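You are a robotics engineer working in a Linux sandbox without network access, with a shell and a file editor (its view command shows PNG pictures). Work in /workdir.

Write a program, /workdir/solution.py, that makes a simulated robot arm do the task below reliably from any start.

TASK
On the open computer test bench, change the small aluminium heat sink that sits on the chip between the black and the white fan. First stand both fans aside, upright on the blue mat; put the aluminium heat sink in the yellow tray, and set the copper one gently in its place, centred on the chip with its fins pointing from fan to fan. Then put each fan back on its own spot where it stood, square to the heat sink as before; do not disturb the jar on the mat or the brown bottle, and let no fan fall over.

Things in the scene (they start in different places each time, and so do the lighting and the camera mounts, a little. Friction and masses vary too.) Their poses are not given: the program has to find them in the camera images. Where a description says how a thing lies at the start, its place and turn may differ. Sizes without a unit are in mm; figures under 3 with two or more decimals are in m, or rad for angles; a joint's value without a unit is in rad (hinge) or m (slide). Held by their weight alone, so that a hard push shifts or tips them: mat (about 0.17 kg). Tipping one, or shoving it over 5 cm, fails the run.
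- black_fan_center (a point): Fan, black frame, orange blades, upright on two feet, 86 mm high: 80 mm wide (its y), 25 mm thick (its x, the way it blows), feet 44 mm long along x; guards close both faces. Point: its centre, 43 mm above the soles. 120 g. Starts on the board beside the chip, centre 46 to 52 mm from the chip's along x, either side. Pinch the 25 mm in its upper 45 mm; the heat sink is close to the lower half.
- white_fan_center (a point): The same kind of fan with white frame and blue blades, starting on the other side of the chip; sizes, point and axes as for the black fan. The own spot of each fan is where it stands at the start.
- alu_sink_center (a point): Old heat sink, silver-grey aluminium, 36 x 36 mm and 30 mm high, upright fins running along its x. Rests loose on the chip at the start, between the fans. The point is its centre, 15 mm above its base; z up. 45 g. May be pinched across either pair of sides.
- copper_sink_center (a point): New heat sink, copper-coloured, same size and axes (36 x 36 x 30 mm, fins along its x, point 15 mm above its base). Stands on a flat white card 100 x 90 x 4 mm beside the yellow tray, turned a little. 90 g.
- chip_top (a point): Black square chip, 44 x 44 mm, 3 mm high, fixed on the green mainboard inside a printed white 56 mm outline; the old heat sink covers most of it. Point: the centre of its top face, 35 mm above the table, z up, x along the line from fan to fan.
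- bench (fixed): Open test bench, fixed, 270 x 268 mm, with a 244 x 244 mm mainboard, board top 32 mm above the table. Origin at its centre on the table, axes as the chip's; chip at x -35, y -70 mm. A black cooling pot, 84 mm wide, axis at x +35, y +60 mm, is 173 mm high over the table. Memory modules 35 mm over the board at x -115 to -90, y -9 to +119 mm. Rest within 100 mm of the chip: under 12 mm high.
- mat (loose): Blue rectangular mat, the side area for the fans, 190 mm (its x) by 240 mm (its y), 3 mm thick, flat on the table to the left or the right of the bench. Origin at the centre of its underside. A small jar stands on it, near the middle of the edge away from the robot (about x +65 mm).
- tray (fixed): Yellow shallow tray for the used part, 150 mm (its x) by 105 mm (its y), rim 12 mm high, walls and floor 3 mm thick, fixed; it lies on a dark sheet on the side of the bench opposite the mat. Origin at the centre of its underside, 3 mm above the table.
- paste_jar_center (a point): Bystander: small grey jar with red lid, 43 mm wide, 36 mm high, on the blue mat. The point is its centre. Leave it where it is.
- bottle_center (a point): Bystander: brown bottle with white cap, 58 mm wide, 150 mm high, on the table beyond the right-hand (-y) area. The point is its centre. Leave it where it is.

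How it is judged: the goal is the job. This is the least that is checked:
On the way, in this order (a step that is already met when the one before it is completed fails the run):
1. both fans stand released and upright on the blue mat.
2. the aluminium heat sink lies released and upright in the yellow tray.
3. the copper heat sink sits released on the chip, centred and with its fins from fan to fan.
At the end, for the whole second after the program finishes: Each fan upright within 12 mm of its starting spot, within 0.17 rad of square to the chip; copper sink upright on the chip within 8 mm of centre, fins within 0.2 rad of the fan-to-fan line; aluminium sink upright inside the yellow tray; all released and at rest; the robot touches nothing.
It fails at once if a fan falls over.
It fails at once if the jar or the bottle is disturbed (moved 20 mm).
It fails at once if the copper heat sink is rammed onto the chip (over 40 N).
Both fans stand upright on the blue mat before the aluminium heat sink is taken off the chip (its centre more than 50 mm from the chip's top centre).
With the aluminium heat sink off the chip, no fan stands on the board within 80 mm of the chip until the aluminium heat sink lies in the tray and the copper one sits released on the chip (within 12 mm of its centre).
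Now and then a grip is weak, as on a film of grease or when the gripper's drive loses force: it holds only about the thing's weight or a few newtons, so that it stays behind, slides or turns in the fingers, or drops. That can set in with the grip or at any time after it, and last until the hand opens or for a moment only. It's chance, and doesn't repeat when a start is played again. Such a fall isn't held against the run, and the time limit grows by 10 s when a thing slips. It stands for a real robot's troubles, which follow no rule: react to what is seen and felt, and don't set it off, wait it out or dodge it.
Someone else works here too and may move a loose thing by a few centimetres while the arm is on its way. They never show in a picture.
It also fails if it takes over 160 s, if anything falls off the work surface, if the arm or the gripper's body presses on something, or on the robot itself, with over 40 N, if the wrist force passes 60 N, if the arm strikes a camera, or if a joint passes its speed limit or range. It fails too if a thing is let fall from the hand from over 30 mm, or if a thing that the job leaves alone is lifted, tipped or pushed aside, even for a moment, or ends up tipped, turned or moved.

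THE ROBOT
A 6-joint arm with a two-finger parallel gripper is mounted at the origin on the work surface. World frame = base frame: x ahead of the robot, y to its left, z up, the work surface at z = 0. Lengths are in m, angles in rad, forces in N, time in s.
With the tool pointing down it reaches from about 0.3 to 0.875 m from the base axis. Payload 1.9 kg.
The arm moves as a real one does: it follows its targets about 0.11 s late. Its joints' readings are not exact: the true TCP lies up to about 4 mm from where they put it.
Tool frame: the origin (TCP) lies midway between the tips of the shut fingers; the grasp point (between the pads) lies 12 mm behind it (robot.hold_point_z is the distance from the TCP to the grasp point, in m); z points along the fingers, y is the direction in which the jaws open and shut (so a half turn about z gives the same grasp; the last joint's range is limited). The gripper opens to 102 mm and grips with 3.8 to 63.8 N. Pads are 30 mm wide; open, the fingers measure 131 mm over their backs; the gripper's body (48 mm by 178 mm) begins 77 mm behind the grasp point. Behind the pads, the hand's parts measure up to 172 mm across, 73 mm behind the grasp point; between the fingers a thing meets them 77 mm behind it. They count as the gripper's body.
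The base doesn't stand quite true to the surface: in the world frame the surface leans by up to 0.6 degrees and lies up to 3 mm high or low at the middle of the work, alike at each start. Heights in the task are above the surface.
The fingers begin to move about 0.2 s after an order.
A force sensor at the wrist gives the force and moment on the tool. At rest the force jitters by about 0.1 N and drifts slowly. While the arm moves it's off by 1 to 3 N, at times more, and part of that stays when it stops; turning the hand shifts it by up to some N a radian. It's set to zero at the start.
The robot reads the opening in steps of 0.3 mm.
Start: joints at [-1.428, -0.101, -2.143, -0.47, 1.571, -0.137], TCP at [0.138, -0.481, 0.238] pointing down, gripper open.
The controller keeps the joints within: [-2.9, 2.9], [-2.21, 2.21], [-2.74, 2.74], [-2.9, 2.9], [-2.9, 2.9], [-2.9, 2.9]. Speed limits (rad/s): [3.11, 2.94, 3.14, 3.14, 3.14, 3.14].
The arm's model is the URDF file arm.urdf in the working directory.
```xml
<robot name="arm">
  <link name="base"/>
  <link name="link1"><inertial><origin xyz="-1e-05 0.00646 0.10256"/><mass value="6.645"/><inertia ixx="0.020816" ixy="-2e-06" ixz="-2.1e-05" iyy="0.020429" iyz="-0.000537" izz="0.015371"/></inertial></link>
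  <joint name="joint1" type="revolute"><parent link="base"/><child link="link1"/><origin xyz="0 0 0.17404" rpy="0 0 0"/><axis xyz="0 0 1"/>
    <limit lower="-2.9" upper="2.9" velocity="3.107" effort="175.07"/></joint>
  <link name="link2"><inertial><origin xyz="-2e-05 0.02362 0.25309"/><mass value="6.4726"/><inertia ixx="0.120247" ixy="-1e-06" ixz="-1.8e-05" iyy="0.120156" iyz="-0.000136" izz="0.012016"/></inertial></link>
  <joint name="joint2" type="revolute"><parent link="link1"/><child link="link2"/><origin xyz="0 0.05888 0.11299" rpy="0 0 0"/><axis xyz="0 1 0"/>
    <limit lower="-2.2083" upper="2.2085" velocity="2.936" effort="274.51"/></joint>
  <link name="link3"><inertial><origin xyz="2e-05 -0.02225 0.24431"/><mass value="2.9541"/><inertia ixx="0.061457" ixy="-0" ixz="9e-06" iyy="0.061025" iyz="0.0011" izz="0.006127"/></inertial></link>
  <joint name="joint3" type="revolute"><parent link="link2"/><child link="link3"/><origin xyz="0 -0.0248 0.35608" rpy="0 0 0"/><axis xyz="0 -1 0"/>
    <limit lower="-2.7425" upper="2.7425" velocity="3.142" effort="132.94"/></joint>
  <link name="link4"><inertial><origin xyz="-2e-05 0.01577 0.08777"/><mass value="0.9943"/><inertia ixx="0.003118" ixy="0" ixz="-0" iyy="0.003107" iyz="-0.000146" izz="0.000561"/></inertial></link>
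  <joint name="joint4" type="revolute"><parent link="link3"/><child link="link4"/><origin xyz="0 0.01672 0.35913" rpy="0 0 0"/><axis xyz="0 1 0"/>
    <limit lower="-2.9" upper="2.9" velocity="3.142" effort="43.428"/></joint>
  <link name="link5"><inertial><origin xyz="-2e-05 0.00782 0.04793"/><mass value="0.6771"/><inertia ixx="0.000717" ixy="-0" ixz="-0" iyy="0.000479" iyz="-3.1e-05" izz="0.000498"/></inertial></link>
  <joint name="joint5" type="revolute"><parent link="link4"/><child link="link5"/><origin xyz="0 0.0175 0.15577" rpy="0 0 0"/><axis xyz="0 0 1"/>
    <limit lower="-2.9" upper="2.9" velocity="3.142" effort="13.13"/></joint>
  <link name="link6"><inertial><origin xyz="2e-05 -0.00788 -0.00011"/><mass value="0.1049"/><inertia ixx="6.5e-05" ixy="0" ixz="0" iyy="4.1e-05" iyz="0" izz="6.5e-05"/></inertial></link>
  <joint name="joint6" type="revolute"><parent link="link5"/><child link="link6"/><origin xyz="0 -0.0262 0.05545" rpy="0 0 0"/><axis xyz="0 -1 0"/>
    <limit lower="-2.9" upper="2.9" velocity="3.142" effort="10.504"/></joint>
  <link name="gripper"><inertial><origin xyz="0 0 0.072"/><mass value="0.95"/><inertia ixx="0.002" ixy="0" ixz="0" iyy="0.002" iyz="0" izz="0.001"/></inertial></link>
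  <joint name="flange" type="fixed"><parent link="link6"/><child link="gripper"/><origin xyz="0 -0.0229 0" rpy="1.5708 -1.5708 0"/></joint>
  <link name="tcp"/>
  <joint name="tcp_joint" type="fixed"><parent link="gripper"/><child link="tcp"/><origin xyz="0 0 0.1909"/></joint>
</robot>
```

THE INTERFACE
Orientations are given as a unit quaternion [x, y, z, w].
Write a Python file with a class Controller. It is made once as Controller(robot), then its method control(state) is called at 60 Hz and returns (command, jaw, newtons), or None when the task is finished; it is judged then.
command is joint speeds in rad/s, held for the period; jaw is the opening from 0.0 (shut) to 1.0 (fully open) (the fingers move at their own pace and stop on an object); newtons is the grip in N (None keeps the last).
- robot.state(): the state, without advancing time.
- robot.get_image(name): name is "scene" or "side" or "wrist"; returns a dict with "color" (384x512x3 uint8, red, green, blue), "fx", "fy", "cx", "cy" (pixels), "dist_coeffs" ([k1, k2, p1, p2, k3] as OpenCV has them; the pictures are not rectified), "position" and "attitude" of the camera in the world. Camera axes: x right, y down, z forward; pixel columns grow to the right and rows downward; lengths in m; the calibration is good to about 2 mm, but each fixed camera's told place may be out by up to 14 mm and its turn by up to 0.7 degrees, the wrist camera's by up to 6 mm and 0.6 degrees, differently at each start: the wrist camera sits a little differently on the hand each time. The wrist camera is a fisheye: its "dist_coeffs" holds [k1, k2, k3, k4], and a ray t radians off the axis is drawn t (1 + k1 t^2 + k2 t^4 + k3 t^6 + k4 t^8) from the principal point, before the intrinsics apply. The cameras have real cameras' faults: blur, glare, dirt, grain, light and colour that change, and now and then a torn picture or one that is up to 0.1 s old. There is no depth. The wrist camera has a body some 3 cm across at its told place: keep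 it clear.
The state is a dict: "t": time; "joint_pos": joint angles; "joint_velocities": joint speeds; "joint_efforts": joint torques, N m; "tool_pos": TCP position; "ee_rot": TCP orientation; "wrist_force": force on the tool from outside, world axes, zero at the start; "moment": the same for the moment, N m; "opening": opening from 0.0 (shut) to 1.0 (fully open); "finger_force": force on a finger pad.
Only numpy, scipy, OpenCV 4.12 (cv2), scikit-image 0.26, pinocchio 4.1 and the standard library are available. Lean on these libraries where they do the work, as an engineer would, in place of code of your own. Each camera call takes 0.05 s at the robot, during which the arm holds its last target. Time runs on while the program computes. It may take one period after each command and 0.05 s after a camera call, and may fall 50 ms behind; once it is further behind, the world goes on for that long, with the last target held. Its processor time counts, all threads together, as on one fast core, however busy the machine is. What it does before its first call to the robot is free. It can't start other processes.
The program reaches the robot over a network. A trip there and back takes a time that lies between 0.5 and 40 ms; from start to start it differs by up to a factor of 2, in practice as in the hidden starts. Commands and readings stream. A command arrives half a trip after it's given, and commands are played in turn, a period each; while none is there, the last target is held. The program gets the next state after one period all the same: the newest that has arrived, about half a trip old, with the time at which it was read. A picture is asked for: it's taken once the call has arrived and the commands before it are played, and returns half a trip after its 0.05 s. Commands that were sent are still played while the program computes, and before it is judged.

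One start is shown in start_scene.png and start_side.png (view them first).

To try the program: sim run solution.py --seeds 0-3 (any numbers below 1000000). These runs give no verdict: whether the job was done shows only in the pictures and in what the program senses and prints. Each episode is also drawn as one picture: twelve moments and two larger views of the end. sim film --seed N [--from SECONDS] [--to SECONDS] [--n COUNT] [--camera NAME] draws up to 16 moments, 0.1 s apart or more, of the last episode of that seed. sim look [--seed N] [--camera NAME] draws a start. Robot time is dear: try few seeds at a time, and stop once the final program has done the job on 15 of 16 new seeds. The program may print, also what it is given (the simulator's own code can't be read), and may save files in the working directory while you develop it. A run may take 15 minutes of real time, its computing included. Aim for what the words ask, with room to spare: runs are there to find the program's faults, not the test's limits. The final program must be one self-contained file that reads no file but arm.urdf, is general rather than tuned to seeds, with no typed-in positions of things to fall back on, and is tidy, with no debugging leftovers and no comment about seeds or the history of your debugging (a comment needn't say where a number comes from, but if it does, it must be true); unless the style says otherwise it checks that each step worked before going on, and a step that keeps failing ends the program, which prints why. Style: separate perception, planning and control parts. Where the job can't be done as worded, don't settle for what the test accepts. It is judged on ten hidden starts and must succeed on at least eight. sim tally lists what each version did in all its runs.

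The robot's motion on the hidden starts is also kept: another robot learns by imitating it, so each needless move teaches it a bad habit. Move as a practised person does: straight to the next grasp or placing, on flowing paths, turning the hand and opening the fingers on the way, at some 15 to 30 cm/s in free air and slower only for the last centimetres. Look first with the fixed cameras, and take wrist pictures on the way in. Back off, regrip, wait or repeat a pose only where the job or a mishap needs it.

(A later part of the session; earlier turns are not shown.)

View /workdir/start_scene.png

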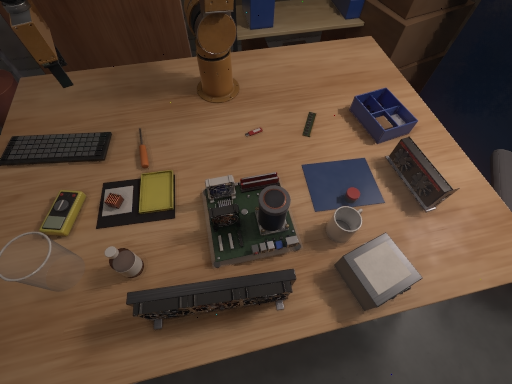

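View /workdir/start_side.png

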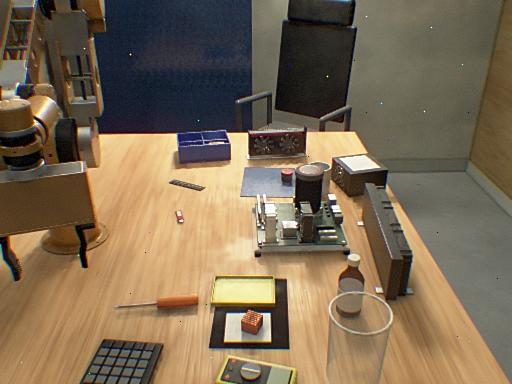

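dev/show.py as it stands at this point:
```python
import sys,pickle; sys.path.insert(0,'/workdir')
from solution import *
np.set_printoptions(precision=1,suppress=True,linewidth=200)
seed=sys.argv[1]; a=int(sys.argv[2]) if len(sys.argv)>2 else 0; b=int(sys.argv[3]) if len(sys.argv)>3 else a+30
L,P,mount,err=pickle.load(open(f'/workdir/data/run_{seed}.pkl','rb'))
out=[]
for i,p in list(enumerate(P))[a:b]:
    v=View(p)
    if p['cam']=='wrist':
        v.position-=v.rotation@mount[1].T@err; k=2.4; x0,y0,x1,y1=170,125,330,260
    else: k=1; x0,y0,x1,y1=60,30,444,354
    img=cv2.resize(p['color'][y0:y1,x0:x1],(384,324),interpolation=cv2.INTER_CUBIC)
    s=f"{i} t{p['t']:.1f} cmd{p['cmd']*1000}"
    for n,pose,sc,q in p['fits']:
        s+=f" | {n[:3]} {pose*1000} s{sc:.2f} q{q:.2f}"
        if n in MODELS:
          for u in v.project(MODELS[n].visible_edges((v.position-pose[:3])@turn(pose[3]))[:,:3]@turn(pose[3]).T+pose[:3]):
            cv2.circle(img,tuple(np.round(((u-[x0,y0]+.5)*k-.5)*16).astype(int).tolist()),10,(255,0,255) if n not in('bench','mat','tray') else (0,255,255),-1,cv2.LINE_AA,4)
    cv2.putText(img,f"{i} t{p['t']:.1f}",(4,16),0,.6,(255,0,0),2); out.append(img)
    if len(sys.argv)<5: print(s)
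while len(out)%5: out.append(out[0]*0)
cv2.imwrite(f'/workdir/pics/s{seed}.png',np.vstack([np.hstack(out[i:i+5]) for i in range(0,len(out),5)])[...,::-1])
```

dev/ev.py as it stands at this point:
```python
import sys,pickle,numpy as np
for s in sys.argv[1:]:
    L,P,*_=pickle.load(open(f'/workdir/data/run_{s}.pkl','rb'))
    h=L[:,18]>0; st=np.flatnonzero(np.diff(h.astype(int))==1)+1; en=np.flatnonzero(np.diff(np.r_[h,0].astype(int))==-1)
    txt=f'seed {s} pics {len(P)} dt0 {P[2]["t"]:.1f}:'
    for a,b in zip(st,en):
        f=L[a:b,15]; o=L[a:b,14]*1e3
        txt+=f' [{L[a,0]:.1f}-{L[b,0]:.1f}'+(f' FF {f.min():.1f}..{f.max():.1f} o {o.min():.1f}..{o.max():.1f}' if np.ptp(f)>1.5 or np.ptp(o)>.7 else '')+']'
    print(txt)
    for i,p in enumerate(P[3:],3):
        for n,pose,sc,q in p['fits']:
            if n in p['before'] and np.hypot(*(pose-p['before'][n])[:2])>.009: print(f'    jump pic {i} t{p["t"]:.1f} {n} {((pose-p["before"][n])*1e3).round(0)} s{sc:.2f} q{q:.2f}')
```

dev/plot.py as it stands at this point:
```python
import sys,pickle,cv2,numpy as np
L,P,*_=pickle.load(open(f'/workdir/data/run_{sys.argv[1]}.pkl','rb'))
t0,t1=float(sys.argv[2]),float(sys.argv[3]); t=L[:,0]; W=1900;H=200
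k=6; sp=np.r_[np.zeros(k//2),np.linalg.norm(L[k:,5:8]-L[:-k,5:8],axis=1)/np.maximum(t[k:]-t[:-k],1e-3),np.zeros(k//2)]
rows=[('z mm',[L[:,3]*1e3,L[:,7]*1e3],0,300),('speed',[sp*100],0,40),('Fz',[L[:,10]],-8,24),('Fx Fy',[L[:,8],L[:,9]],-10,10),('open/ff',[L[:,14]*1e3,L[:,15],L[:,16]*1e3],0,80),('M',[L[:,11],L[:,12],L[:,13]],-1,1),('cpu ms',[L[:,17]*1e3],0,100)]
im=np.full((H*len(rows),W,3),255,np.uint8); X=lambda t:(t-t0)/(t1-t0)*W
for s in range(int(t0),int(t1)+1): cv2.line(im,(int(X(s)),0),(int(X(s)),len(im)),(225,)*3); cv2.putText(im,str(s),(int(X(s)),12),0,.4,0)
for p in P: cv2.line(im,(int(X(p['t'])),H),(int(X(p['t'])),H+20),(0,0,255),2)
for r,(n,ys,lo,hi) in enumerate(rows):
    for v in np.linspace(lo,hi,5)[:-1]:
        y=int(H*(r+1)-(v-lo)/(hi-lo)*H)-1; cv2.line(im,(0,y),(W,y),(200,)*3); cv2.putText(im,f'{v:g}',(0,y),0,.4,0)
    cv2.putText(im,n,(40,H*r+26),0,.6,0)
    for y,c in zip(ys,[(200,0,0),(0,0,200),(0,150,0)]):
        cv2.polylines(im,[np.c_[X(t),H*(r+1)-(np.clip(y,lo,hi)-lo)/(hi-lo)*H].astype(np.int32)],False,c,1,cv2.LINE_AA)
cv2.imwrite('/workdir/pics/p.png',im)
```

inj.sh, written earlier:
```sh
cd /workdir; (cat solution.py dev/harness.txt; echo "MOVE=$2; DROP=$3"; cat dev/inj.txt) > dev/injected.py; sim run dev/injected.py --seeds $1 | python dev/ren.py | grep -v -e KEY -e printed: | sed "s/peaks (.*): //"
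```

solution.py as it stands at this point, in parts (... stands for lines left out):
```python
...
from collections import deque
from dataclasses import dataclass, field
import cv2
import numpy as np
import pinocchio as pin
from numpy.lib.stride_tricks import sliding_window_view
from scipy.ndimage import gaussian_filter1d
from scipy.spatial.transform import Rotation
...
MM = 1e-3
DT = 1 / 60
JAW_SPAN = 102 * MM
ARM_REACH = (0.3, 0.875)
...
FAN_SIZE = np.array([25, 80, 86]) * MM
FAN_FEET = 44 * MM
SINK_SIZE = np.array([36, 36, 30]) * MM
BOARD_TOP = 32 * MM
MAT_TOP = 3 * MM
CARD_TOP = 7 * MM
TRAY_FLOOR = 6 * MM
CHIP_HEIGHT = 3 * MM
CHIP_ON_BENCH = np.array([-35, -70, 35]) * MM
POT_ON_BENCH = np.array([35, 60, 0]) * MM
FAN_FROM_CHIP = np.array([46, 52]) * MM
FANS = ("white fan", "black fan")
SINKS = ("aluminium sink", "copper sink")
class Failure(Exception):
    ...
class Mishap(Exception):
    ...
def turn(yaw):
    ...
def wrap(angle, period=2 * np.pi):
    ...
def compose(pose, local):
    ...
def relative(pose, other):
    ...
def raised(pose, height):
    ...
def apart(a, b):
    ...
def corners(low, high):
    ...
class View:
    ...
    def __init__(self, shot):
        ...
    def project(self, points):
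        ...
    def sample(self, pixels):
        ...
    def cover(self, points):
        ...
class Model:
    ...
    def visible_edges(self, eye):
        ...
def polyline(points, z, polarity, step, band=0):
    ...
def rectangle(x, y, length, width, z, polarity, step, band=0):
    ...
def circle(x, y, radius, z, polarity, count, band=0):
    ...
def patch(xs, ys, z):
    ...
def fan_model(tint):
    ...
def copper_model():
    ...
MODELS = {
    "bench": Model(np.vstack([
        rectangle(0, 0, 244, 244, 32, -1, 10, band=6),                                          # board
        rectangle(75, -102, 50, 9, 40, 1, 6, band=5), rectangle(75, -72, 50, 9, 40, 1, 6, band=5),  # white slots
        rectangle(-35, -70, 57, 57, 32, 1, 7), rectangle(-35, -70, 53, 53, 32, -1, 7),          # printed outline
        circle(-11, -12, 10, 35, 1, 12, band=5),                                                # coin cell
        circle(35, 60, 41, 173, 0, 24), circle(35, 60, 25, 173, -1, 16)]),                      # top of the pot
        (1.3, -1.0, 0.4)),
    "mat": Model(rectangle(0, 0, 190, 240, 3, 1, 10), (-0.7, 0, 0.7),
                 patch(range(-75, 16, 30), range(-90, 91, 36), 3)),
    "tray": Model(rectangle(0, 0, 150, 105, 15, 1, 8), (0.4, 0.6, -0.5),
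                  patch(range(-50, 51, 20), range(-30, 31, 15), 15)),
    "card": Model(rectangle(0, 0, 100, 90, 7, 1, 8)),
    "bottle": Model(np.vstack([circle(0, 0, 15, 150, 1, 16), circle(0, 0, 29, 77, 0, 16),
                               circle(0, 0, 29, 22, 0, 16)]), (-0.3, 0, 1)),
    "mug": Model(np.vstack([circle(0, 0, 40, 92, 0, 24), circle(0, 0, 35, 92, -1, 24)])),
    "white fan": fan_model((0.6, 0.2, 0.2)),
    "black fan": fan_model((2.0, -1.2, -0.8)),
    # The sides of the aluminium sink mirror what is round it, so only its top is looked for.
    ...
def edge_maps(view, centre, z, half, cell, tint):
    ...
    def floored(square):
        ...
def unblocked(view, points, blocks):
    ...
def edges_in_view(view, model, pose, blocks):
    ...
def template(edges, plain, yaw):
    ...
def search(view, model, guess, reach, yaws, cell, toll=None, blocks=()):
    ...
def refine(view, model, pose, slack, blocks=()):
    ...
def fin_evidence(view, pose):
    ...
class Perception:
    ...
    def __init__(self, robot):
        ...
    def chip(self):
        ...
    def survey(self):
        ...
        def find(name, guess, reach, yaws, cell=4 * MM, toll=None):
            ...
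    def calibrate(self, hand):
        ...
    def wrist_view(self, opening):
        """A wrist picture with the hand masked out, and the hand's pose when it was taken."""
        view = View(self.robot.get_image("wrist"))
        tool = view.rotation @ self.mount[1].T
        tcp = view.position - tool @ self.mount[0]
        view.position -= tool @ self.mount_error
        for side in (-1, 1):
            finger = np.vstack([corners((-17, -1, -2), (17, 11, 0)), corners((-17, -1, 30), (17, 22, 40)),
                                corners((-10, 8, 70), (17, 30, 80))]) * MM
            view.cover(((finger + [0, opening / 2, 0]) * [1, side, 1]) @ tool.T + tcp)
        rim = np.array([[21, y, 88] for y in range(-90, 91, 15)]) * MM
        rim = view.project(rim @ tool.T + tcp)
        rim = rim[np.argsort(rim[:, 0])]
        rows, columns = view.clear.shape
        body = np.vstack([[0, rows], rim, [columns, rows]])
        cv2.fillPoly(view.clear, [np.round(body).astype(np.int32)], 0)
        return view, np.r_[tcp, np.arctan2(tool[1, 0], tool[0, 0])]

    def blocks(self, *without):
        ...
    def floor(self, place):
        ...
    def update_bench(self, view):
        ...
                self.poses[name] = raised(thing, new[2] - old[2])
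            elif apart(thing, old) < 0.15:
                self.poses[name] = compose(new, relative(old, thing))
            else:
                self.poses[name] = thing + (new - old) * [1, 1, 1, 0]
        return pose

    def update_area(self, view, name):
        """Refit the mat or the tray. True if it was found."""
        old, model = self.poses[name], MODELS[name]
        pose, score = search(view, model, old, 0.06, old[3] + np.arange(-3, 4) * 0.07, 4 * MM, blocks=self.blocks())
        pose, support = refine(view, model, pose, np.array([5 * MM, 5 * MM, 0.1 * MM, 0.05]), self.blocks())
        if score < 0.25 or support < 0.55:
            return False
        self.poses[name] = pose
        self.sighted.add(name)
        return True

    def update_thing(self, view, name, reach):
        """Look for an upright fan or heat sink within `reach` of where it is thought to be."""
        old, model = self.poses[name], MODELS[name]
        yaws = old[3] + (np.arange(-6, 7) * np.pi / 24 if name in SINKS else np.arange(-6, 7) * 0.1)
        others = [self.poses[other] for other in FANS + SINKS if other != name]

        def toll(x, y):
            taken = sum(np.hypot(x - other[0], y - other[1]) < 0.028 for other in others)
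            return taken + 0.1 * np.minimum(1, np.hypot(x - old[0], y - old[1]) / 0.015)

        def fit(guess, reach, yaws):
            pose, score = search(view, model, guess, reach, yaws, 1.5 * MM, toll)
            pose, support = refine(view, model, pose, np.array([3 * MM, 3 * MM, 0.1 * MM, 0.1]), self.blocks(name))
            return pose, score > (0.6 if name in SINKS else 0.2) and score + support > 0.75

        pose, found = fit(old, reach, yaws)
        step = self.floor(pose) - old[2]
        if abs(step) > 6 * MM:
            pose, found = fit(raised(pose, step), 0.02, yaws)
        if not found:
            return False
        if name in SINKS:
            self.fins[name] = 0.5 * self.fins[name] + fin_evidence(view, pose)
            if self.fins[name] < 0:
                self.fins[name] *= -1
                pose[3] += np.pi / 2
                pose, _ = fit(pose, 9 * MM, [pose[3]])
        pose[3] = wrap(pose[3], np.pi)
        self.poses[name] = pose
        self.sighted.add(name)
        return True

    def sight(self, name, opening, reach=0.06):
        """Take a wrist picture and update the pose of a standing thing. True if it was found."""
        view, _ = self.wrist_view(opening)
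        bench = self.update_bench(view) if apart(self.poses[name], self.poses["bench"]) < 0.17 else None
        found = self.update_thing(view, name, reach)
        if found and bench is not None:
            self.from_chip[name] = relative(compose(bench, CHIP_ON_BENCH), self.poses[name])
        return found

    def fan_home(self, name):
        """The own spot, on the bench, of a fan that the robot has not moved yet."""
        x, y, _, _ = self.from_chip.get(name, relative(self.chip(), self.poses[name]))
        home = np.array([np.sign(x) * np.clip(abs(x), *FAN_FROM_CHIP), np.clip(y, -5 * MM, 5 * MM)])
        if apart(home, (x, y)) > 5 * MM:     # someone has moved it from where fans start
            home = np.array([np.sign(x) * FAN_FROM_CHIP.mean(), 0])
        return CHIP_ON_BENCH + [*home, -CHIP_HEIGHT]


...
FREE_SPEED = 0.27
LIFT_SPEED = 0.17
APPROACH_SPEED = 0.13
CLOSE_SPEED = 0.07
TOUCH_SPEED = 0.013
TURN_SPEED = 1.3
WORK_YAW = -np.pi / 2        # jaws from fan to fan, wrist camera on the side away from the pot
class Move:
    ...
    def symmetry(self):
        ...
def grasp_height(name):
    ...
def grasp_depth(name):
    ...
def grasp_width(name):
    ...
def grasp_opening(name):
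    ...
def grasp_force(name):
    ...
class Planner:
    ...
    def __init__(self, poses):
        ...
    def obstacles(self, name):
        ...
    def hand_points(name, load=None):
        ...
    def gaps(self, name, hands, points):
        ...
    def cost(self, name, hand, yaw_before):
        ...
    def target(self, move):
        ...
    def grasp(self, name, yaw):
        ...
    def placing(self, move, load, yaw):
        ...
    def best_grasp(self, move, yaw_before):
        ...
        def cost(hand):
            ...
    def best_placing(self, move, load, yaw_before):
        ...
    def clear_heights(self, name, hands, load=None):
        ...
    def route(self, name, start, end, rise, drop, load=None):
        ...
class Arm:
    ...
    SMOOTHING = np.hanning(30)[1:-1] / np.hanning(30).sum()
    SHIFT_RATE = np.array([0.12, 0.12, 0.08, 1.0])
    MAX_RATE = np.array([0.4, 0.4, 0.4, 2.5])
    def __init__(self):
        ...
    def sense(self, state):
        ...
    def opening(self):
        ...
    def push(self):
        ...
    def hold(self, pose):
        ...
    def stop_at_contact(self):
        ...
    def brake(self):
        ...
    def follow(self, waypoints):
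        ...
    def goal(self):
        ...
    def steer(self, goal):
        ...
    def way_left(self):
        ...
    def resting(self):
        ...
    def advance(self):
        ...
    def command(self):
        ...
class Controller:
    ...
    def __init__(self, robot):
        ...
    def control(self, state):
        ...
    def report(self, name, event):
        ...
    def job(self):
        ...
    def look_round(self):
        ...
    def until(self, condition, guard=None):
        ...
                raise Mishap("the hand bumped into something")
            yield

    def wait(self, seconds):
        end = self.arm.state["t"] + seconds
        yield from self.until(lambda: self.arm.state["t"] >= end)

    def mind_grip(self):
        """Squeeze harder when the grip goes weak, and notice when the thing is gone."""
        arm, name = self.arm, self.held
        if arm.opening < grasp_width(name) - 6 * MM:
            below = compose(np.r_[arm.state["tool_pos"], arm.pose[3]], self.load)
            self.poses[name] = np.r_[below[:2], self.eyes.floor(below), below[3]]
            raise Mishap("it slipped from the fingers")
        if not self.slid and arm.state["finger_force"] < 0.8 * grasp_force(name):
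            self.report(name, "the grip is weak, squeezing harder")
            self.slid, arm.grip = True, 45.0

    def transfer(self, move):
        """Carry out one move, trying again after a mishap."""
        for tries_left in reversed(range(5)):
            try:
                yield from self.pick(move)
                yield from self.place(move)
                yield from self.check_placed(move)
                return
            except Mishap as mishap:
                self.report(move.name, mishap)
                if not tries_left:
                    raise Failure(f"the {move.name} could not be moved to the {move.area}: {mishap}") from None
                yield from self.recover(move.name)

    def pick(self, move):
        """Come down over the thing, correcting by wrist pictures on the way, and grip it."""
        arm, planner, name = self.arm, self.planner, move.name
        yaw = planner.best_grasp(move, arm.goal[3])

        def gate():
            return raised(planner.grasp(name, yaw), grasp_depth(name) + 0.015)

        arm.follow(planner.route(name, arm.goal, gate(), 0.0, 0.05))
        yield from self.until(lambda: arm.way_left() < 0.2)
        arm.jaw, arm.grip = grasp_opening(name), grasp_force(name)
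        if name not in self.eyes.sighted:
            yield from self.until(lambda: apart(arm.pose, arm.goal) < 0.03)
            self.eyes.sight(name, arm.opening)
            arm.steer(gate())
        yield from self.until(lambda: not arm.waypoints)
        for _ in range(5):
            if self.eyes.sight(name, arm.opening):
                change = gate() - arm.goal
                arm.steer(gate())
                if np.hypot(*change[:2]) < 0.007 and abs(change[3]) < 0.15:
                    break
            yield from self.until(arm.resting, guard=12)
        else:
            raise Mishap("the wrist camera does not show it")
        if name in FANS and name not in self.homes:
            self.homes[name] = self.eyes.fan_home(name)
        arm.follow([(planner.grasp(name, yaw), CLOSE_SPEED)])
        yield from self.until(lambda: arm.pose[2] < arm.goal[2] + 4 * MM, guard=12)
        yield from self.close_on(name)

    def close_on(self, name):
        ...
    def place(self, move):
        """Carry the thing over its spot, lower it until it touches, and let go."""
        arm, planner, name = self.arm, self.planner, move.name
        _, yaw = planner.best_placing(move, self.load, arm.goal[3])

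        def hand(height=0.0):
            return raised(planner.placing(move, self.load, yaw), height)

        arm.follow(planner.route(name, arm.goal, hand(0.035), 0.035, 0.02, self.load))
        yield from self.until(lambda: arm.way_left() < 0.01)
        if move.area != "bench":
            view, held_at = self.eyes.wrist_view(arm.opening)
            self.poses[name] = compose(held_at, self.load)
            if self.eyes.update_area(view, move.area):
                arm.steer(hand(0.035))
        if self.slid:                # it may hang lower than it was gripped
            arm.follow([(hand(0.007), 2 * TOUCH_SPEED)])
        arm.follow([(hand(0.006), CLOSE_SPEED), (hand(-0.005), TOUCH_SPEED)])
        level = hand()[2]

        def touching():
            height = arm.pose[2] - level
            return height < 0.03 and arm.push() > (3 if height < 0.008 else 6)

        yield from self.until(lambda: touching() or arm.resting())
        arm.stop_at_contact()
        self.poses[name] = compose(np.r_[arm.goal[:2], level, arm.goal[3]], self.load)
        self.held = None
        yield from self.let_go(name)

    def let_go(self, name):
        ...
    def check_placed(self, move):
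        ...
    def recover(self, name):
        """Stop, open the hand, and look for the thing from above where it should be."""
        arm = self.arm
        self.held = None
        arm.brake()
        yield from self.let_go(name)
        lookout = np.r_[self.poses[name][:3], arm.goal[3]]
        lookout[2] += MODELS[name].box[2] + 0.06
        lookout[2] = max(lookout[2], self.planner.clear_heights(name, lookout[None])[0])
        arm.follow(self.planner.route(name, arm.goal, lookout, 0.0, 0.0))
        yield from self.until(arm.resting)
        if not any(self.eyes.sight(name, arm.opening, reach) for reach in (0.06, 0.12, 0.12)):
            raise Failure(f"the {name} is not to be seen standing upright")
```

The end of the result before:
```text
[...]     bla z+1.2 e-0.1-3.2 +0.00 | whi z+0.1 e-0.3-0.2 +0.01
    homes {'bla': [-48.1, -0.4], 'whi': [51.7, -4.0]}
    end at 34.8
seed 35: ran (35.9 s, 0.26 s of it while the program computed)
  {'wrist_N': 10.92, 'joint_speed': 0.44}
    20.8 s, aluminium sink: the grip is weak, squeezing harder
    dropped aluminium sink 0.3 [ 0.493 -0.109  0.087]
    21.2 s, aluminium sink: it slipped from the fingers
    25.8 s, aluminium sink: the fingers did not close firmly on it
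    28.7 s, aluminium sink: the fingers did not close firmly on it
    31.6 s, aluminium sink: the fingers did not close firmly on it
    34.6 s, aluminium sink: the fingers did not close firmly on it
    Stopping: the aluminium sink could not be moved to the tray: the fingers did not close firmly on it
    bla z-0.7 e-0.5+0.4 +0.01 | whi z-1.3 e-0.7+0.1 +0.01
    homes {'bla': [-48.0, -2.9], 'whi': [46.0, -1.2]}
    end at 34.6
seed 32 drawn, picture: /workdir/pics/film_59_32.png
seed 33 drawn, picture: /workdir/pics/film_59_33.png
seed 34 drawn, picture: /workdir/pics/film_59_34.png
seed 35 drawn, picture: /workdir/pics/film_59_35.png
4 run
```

```bash
cd /workdir; python - <<'E'
import pickle,subprocess,cv2,numpy as np
ims=[]
for s in (32,33,34,35,31):
    P=pickle.load(open(f'data/run_{s}.pkl','rb'))[1]
    t={32:26,33:26,34:19.6,35:21.3,31:40.5}[s]; i=next(i for i,p in enumerate(P) if p['t']>t)
    print(subprocess.run(f'python dev/show.py {s} {i} {i+5}',shell=True,capture_output=True,text=True).stdout); ims.append(cv2.imread(f'pics/s{s}.png'))
cv2.imwrite('pics/p.png',np.vstack(ims))
E
python dev/ev.py 33; python dev/plot.py 33 17 23; cp pics/p.png pics/p5.png; python -c "
import cv2,numpy as np
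cv2.imwrite('pics/p.png',np.vstack([cv2.imread(f'pics/s{n}.png') for n in(32,33,34,35,31)]))"
```

View /workdir/pics/p.png

View /workdir/pics/p5.png

```text
16 t27.3 cmd[ 463.3   99.   126.4 -329.2] | ben [525.2  27.6   3.  -52.5] s1.10 q0.83 | cop [  429.6    44.5    36.2 -3151. ] s0.36 q0.86
17 t27.3 cmd[ 463.3   99.   126.4 -329.2] | ben [525.3  27.5   3.1 -53.4] s1.10 q0.82 | cop [  491.9   209.3    36.1 -3442.2] s0.49 q0.41 | cop [  489.4   231.5     4.1 -3403.7] s0.50 q0.50
18 t27.3 cmd[ 463.3   99.   126.4 -329.2] | ben [525.4  27.4   2.9 -54.8] s1.10 q0.84 | cop [  491.9   209.7    36.  -3420.1] s0.46 q0.41 | cop [  489.2   231.7     4.  -3393.6] s0.53 q0.55

16 t27.1 cmd[  431.1   213.6    93.8 -1466.5] | cop [427.9 252.2   3.6  85.1] s0.49 q0.33 | cop [429.  252.7   9.6 154.2] s0.41 q0.33
17 t27.1 cmd[  431.1   213.6    93.8 -1466.5] | cop [427.9 254.    3.6  98.9] s0.53 q0.37 | cop [427.9 251.8   9.6 103.3] s0.45 q0.30
18 t27.1 cmd[  431.1   213.6    93.8 -1466.5] | cop [427.2 255.3   3.6  57.2] s0.54 q0.42 | cop [427.1 253.    9.6  54.2] s0.47 q0.40

12 t20.7 cmd[  573.7   186.8   125.7 -1530.5] | ben [654.3  91.5   2.9  56.2] s1.04 q0.84 | alu [572.  215.6  35.4   3.1] s0.60 q0.77
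13 t20.7 cmd[  573.7   186.8   125.7 -1530.5] | ben [654.3  91.5   3.   56.8] s1.05 q0.83 | alu [609.6  71.9  35.3 259.2] s1.15 q0.73
14 t22.9 cmd[609.5  72.1 110.7 256.2] | ben [655.1  91.    4.1  64.8] s0.88 q0.66 | alu [606.6  72.7  35.4 233.2] s1.29 q0.75
15 t26.4 cmd[606.6  72.7 125.3 233.2] | ben [655.1  90.9   4.5  64.2] s0.88 q0.69 | alu [606.5  71.8  35.5 249.5] s1.28 q0.71
16 t26.9 cmd[606.6  72.3 108.8 239.2] | ben [655.1  91.1   4.9  63.5] s0.90 q0.68 | alu [606.1  74.4  35.6 229.4] s1.25 q0.69

12 t22.5 cmd[  467.9  -198.1    93.4 -1560.7] | alu [ 455.9 -254.6    3.2   -5.7] s0.66 q0.50 | alu [ 455.3 -255.6    9.3   -7.3] s0.68 q0.50
13 t24.1 cmd[ 455.4 -255.4   84.3  -12. ] | alu [ 464.  -254.6    9.3  -11.2] s0.73 q0.50
14 t24.6 cmd[ 463.9 -254.6   54.3  -11.2] | alu [ 466.  -255.7    9.3   -6.4] s0.92 q0.54
15 t27.2 cmd[ 466.  -255.7   99.1   -6.4] | alu [ 465.2 -254.3    9.3   -9.7] s0.78 q0.50
16 t27.6 cmd[ 465.7 -255.2   82.7   -7.6] | alu [ 465.4 -254.5    9.3  -15.1] s0.78 q0.50

21 t41.4 cmd[  374.9   389.5   136.8 -1344.6] | bla [390.7 430.7   6.2  40.9] s0.16 q0.81
22 t41.8 cmd[  374.8   389.8   107.3 -1344.5] | bla [393.  430.6   6.2 -83.7] s0.08 q0.74
23 t41.8 cmd[  374.8   389.8   107.3 -1344.5] | bla [392.3 431.    6.2 -39.2] s0.10 q0.74
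24 t41.8 cmd[  374.8   389.8   107.3 -1344.5] | bla [ 393.9  430.     6.2 -100.6] s0.09 q0.58
25 t41.8 cmd[  374.8   389.8   107.3 -1344.5] | bla [390.8 431.1   6.2 -16.5] s0.10 q0.81

seed 33 pics 19 dt0 2.5: [4.2-7.3] [11.3-14.0] [17.3-21.8 FF 3.2..45.0 o 35.9..36.2] [24.8-25.7 FF 0.0..15.0 o 35.9..60.9]
    jump pic 10 t15.8 bench [ -2. -33.  -0.  35.] s0.47 q0.47
    jump pic 16 t27.1 copper sink [ -3.  39.  -0. -41.] s0.49 q0.33
    jump pic 16 t27.1 copper sink [-2. 39.  6. 28.] s0.41 q0.33
    jump pic 17 t27.1 copper sink [ -3.  40.  -0. -27.] s0.53 q0.37
    jump pic 17 t27.1 copper sink [ -3.  38.   6. -23.] s0.45 q0.30
    jump pic 18 t27.1 copper sink [ -4.  42.  -0. -69.] s0.54 q0.42
    jump pic 18 t27.1 copper sink [ -4.  39.   6. -72.] s0.47 q0.40
```

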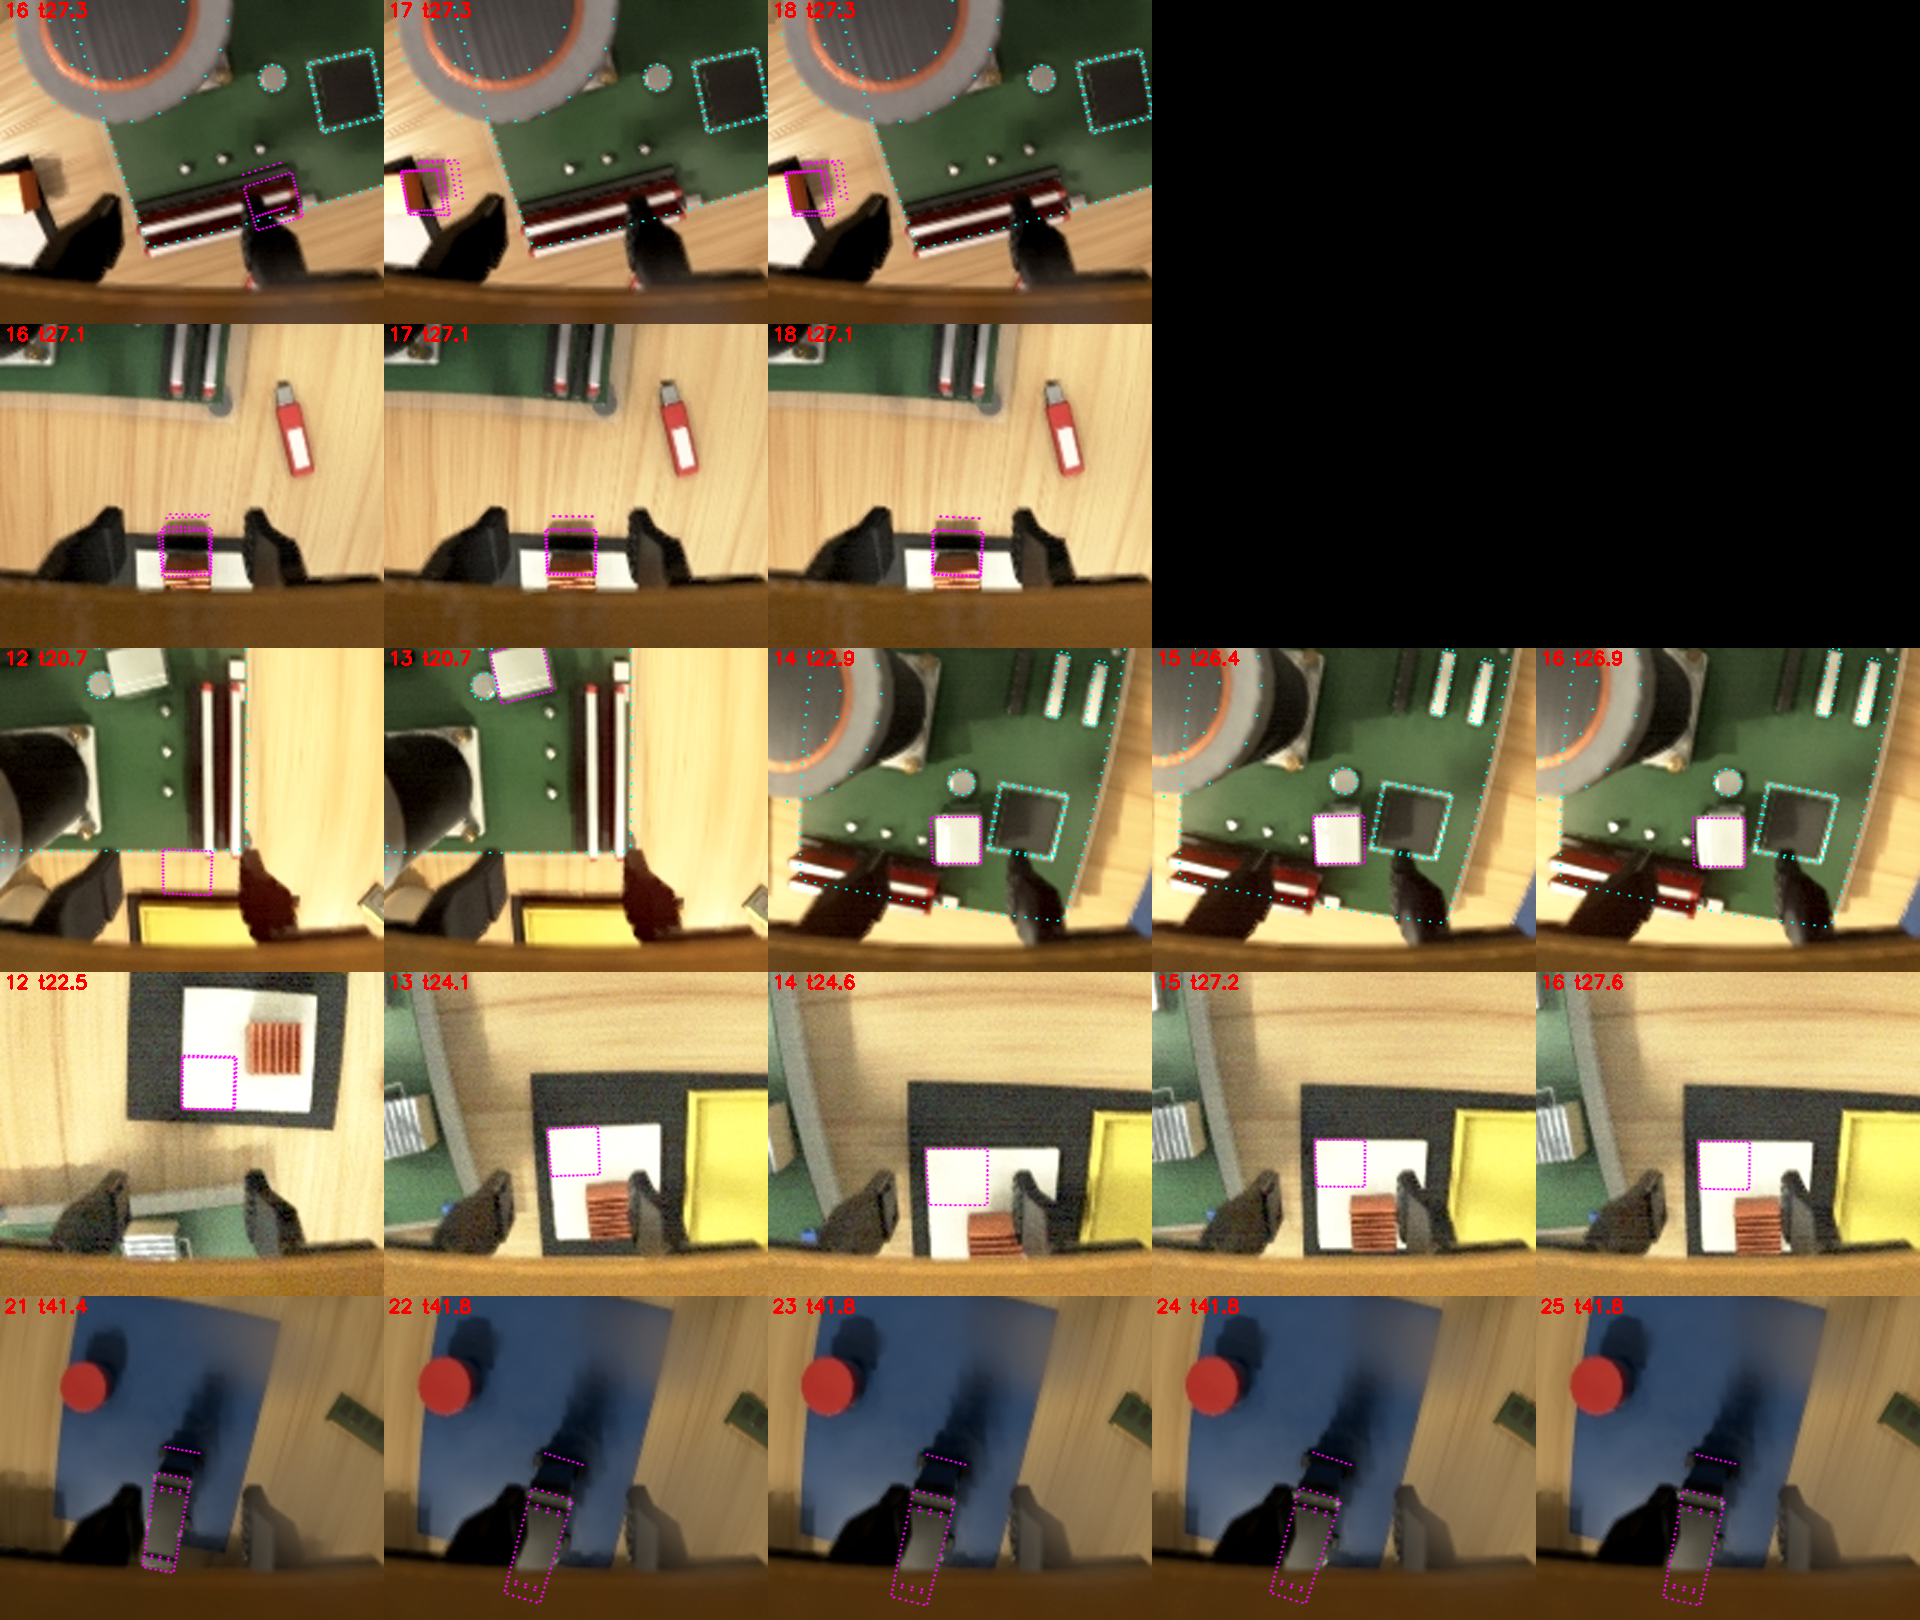

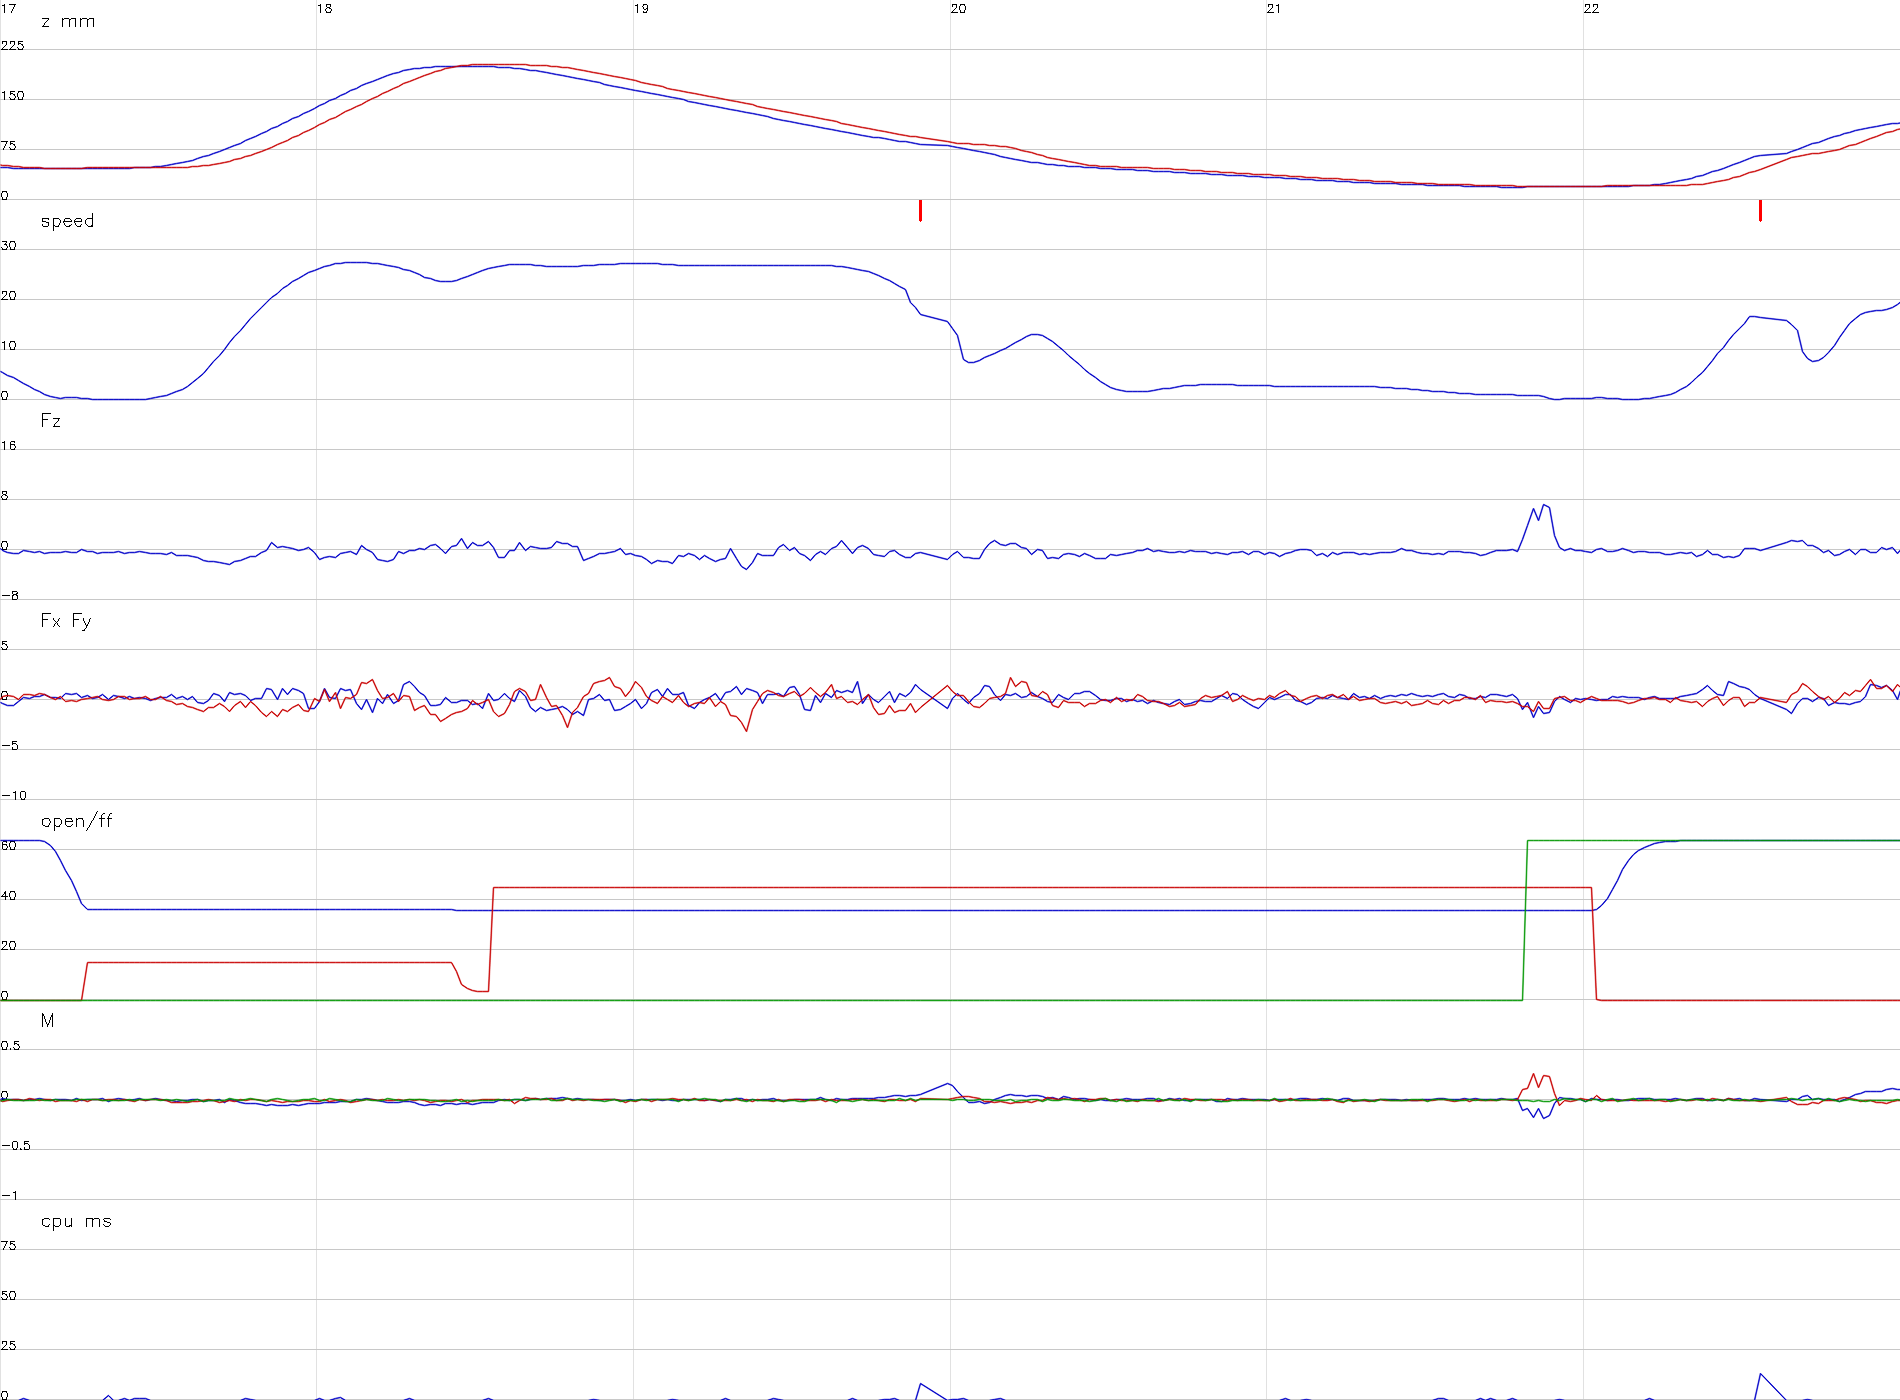

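```bash
cd /workdir; python - <<'E'
s=open('solution.py').read()
def R(a,b):
    global s
    assert s.count(a)==1,(s.count(a),a); s=s.replace(a,b)
def S(a,b,new):
    global s
    i=s.index(a); j=s.index(b,i) if b else len(s); s=s[:i]+new+s[j:]
S('    def update_thing','    def fan_home','''    def fit_thing(self, view, name, guess, reach, yaws=None):
        """(pose, quality) of an upright fan or heat sink near the guess; the quality is 0 if none is there."""
        model = MODELS[name]
        if yaws is None:
            yaws = guess[3] + np.arange(-6, 7) * (np.pi / 24 if name in SINKS else 0.1)
        others = [self.poses[other] for other in FANS + SINKS if other != name]

        def toll(x, y):
            taken = sum(np.hypot(x - other[0], y - other[1]) < 0.028 for other in others)
            return taken + 0.1 * np.minimum(1, np.hypot(x - guess[0], y - guess[1]) / 0.015)

        pose, score = search(view, model, guess, reach, yaws, 1.5 * MM, toll)
        step = self.floor(pose) - guess[2]
        if abs(step) > 6 * MM:
            pose, score = search(view, model, raised(pose, step), 0.025, yaws, 1.5 * MM, toll)
        pose, support = refine(view, model, pose, np.array([3 * MM, 3 * MM, 0.1 * MM, 0.1]), self.blocks(name))
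        found = score > (0.6 if name in SINKS else 0.2) and score + support > 0.75
        return pose, found * (score + support)

    def accept(self, view, name, pose):
        """Take a fit as the thing's pose, turned a quarter if a heat sink's fins say so."""
        if name in SINKS:
            self.fins[name] = 0.5 * self.fins[name] + fin_evidence(view, pose)
            if self.fins[name] < 0:
                self.fins[name] *= -1
                pose = pose + [0, 0, 0, np.pi / 2]
                pose, _ = self.fit_thing(view, name, pose, 9 * MM, [pose[3]])
        self.poses[name] = np.r_[pose[:3], wrap(pose[3], np.pi)]
        self.sighted.add(name)

    def sight(self, name, opening, reach=0.06):
        """Take a wrist picture and update the pose of a standing thing. True if it was found."""
        view, _ = self.wrist_view(opening)
        bench = self.update_bench(view) if apart(self.poses[name], self.poses["bench"]) < 0.17 else None
        pose, quality = self.fit_thing(view, name, self.poses[name], reach)
        if quality:
            self.accept(view, name, pose)
            if bench is not None:
                self.from_chip[name] = relative(compose(bench, CHIP_ON_BENCH), self.poses[name])
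        return quality > 0

    def find_again(self, name, opening):
        """Search widely, on the table and on the board, for a thing that may have fallen. True if it stands."""
        view, _ = self.wrist_view(opening)
        old, table = self.poses[name], self.poses["bench"][2]
        fits = [self.fit_thing(view, name, np.r_[old[:2], z, old[3]], reach)
                for z, reach in ((old[2], 0.05), (table, 0.13), (table + BOARD_TOP, 0.13))]
        standing = [(pose, quality) for pose, quality in fits
                    if quality and (name in FANS or abs(fin_evidence(view, pose)) > 0.012)]
        if standing:
            self.accept(view, name, max(standing, key=lambda fit: fit[1])[0])
        return bool(standing)

''')
S('    def mind_grip','    def transfer','''    def mind_grip(self):
        """Squeeze harder when the grip goes weak, and notice when the thing is gone."""
        arm, name = self.arm, self.held
        if arm.opening < grasp_width(name) - 6 * MM:
            self.poses[name][2] = self.eyes.floor(self.poses[name])
            raise Mishap("it slipped from the fingers")
        if arm.state["finger_force"] > 0.5:
            self.poses[name] = compose(np.r_[arm.state["tool_pos"], arm.pose[3]], self.load)
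        if not self.slid and arm.state["finger_force"] < 0.8 * grasp_force(name):
            self.report(name, "the grip is weak, squeezing harder")
            self.slid, arm.grip = True, 45.0

''')
R('''            view, held_at = self.eyes.wrist_view(arm.opening)
            self.poses[name] = compose(held_at, self.load)
            if self.eyes.update_area(view, move.area):
                arm.steer(hand(0.035))
''','''            if self.eyes.sight_area(move.area, arm.opening):
                arm.steer(hand(0.035))
''')
R('''        if move.area != "bench":
            if self.eyes.sight_area(move.area, arm.opening):
                arm.steer(hand(0.035))
''','''        if move.area != "bench" and self.eyes.sight_area(move.area, arm.opening):
            arm.steer(hand(0.035))
''')
R('''    def update_area(self, view, name):
        """Refit the mat or the tray. True if it was found."""
''','''    def sight_area(self, name, opening):
        """Take a wrist picture and refit the mat or the tray. True if it was found."""
        view = self.wrist_view(opening)
''')
s=s.replace("view, _ = self.wrist_view","view = self.wrist_view")
R("        return view, np.r_[tcp, np.arctan2(tool[1, 0], tool[0, 0])]","        return view")
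R('''"""A wrist picture with the hand masked out, and the hand's pose when it was taken."""''','''"""A wrist picture with the hand masked out."""''')
S("        for _ in range(5):\n            if self.eyes.sight(name, arm.opening):","        if name in FANS and name not in self.homes","""        for _ in range(4):
            if self.eyes.sight(name, arm.opening):
                change = gate() - arm.goal
                arm.steer(gate())
                if np.hypot(*change[:2]) < 0.007 and abs(change[3]) < 0.15:
                    break
            yield from self.until(arm.resting, guard=12)
        else:
            raise Mishap("the wrist camera does not show it clearly")
""")
S("        lookout = np.r_",None,'''        thing, yaw = self.poses[name], arm.goal[3]
        top = thing[2] + MODELS[name].box[2]
        lookout = compose(np.r_[thing[:2], top, yaw], [-0.03, 0, 0.08])
        lookout[2] = max(lookout[2], self.planner.clear_heights(name, lookout[None])[0])
        arm.follow(self.planner.route(name, arm.goal, lookout, max(0, top + 0.04 - arm.goal[2]), 0.0))
        yield from self.until(arm.resting)
        if not any(self.eyes.find_again(name, arm.opening) for _ in range(3)):
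            raise Failure(f"the {name} is not to be seen standing upright")
''')
open('solution.py','w').write(s)
E
bash dev/inj.sh 33,35,36,37 False "[('aluminium sink',.3),('copper sink',.35),('aluminium sink',.45),('copper sink',.25)]"
```

```text
seed 33: ran (47.83 s, 0.36 s of it while the program computed)
  {'wrist_N': 12.87, 'joint_speed': 0.27}
    24.9 s, copper sink: the grip is weak, squeezing harder
    dropped copper sink 0.35 [0.407 0.295 0.07 ]
    25.3 s, copper sink: it slipped from the fingers
    Done.
    bla z+1.3 e-0.1-0.0 -0.01 | whi z+0.1 e-0.1-1.2 +0.00 | alu z-0.8 e-0.3-0.1 +0.02 | cop z+0.6 e+0.4+0.8 +0.02 | whi z+0.5 e+0.1-1.6 +0.00 | bla z-0.6 e-0.9-3.4 +0.00
    homes {'bla': [-49.9, -0.4], 'whi': [51.0, -1.2]}
    end at 46.5
seed 35: ran (51.7 s, 0.33 s of it while the program computed)
  {'wrist_N': 12.03, 'joint_speed': 0.53}
    20.7 s, aluminium sink: the grip is weak, squeezing harder
    dropped aluminium sink 0.3 [ 0.493 -0.109  0.087]
    21.1 s, aluminium sink: it slipped from the fingers
    Done.
    bla z-0.8 e-0.9+0.3 -0.01 | whi z-1.3 e-0.6+0.1 +0.01 | alu z+0.7 e+0.9+0.1 +0.00 | cop z+0.5 e+0.9+0.6 +0.03 | whi z+2.0 e+0.2+0.2 -0.01 | bla z+1.4 e-1.2-0.1 -0.01
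    homes {'bla': [-47.7, -2.6], 'whi': [46.0, -1.1]}
    end at 50.4
seed 36: ran (48.51 s, 0.24 s of it while the program computed)
  {'wrist_N': 11.19, 'joint_speed': 0.35}
    17.9 s, aluminium sink: the grip is weak, squeezing harder
    dropped aluminium sink 0.3 [ 0.471 -0.079  0.09 ]
    18.3 s, aluminium sink: it slipped from the fingers
    28.8 s, copper sink: the grip is weak, squeezing harder
    Done.
    whi z+1.7 e-0.0-0.1 -0.01 | bla z+0.2 e-0.8-1.6 +0.01 | alu z-3.5 e+0.2+0.2 -0.00 | cop z-3.8 e-0.4-0.8 +0.01 | bla z+0.4 e-0.3-1.5 -0.01 | whi z-0.8 e-0.1-0.5 +0.01
    homes {'whi': [-48.4, 2.8], 'bla': [46.7, 0.2]}
    end at 47.2
seed 37: ran (51.43 s, 0.34 s of it while the program computed)
  {'wrist_N': 10.69, 'joint_speed': 0.23}
    26.9 s, copper sink: the grip is weak, squeezing harder
    dropped copper sink 0.35 [ 0.486 -0.263  0.069]
    27.3 s, copper sink: it slipped from the fingers
    Done.
    whi z-0.7 e-0.0+0.4 +0.01 | bla z-1.5 e-1.0-4.8 -0.02 | alu z+1.1 e+0.1-1.0 +0.01 | cop z-0.7 e+0.2-1.5 +0.01 | bla z+2.1 e+0.2+0.5 -0.02 | whi z+1.4 e+0.0-0.0 +0.01
    homes {'whi': [-50.7, -3.3], 'bla': [48.9, 1.4]}
    end at 50.1
seed 33 drawn, picture: /workdir/pics/film_63_33.png
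seed 35 drawn, picture: /workdir/pics/film_63_35.png
seed 36 drawn, picture: /workdir/pics/film_63_36.png
seed 37 drawn, picture: /workdir/pics/film_63_37.png
4 run
```

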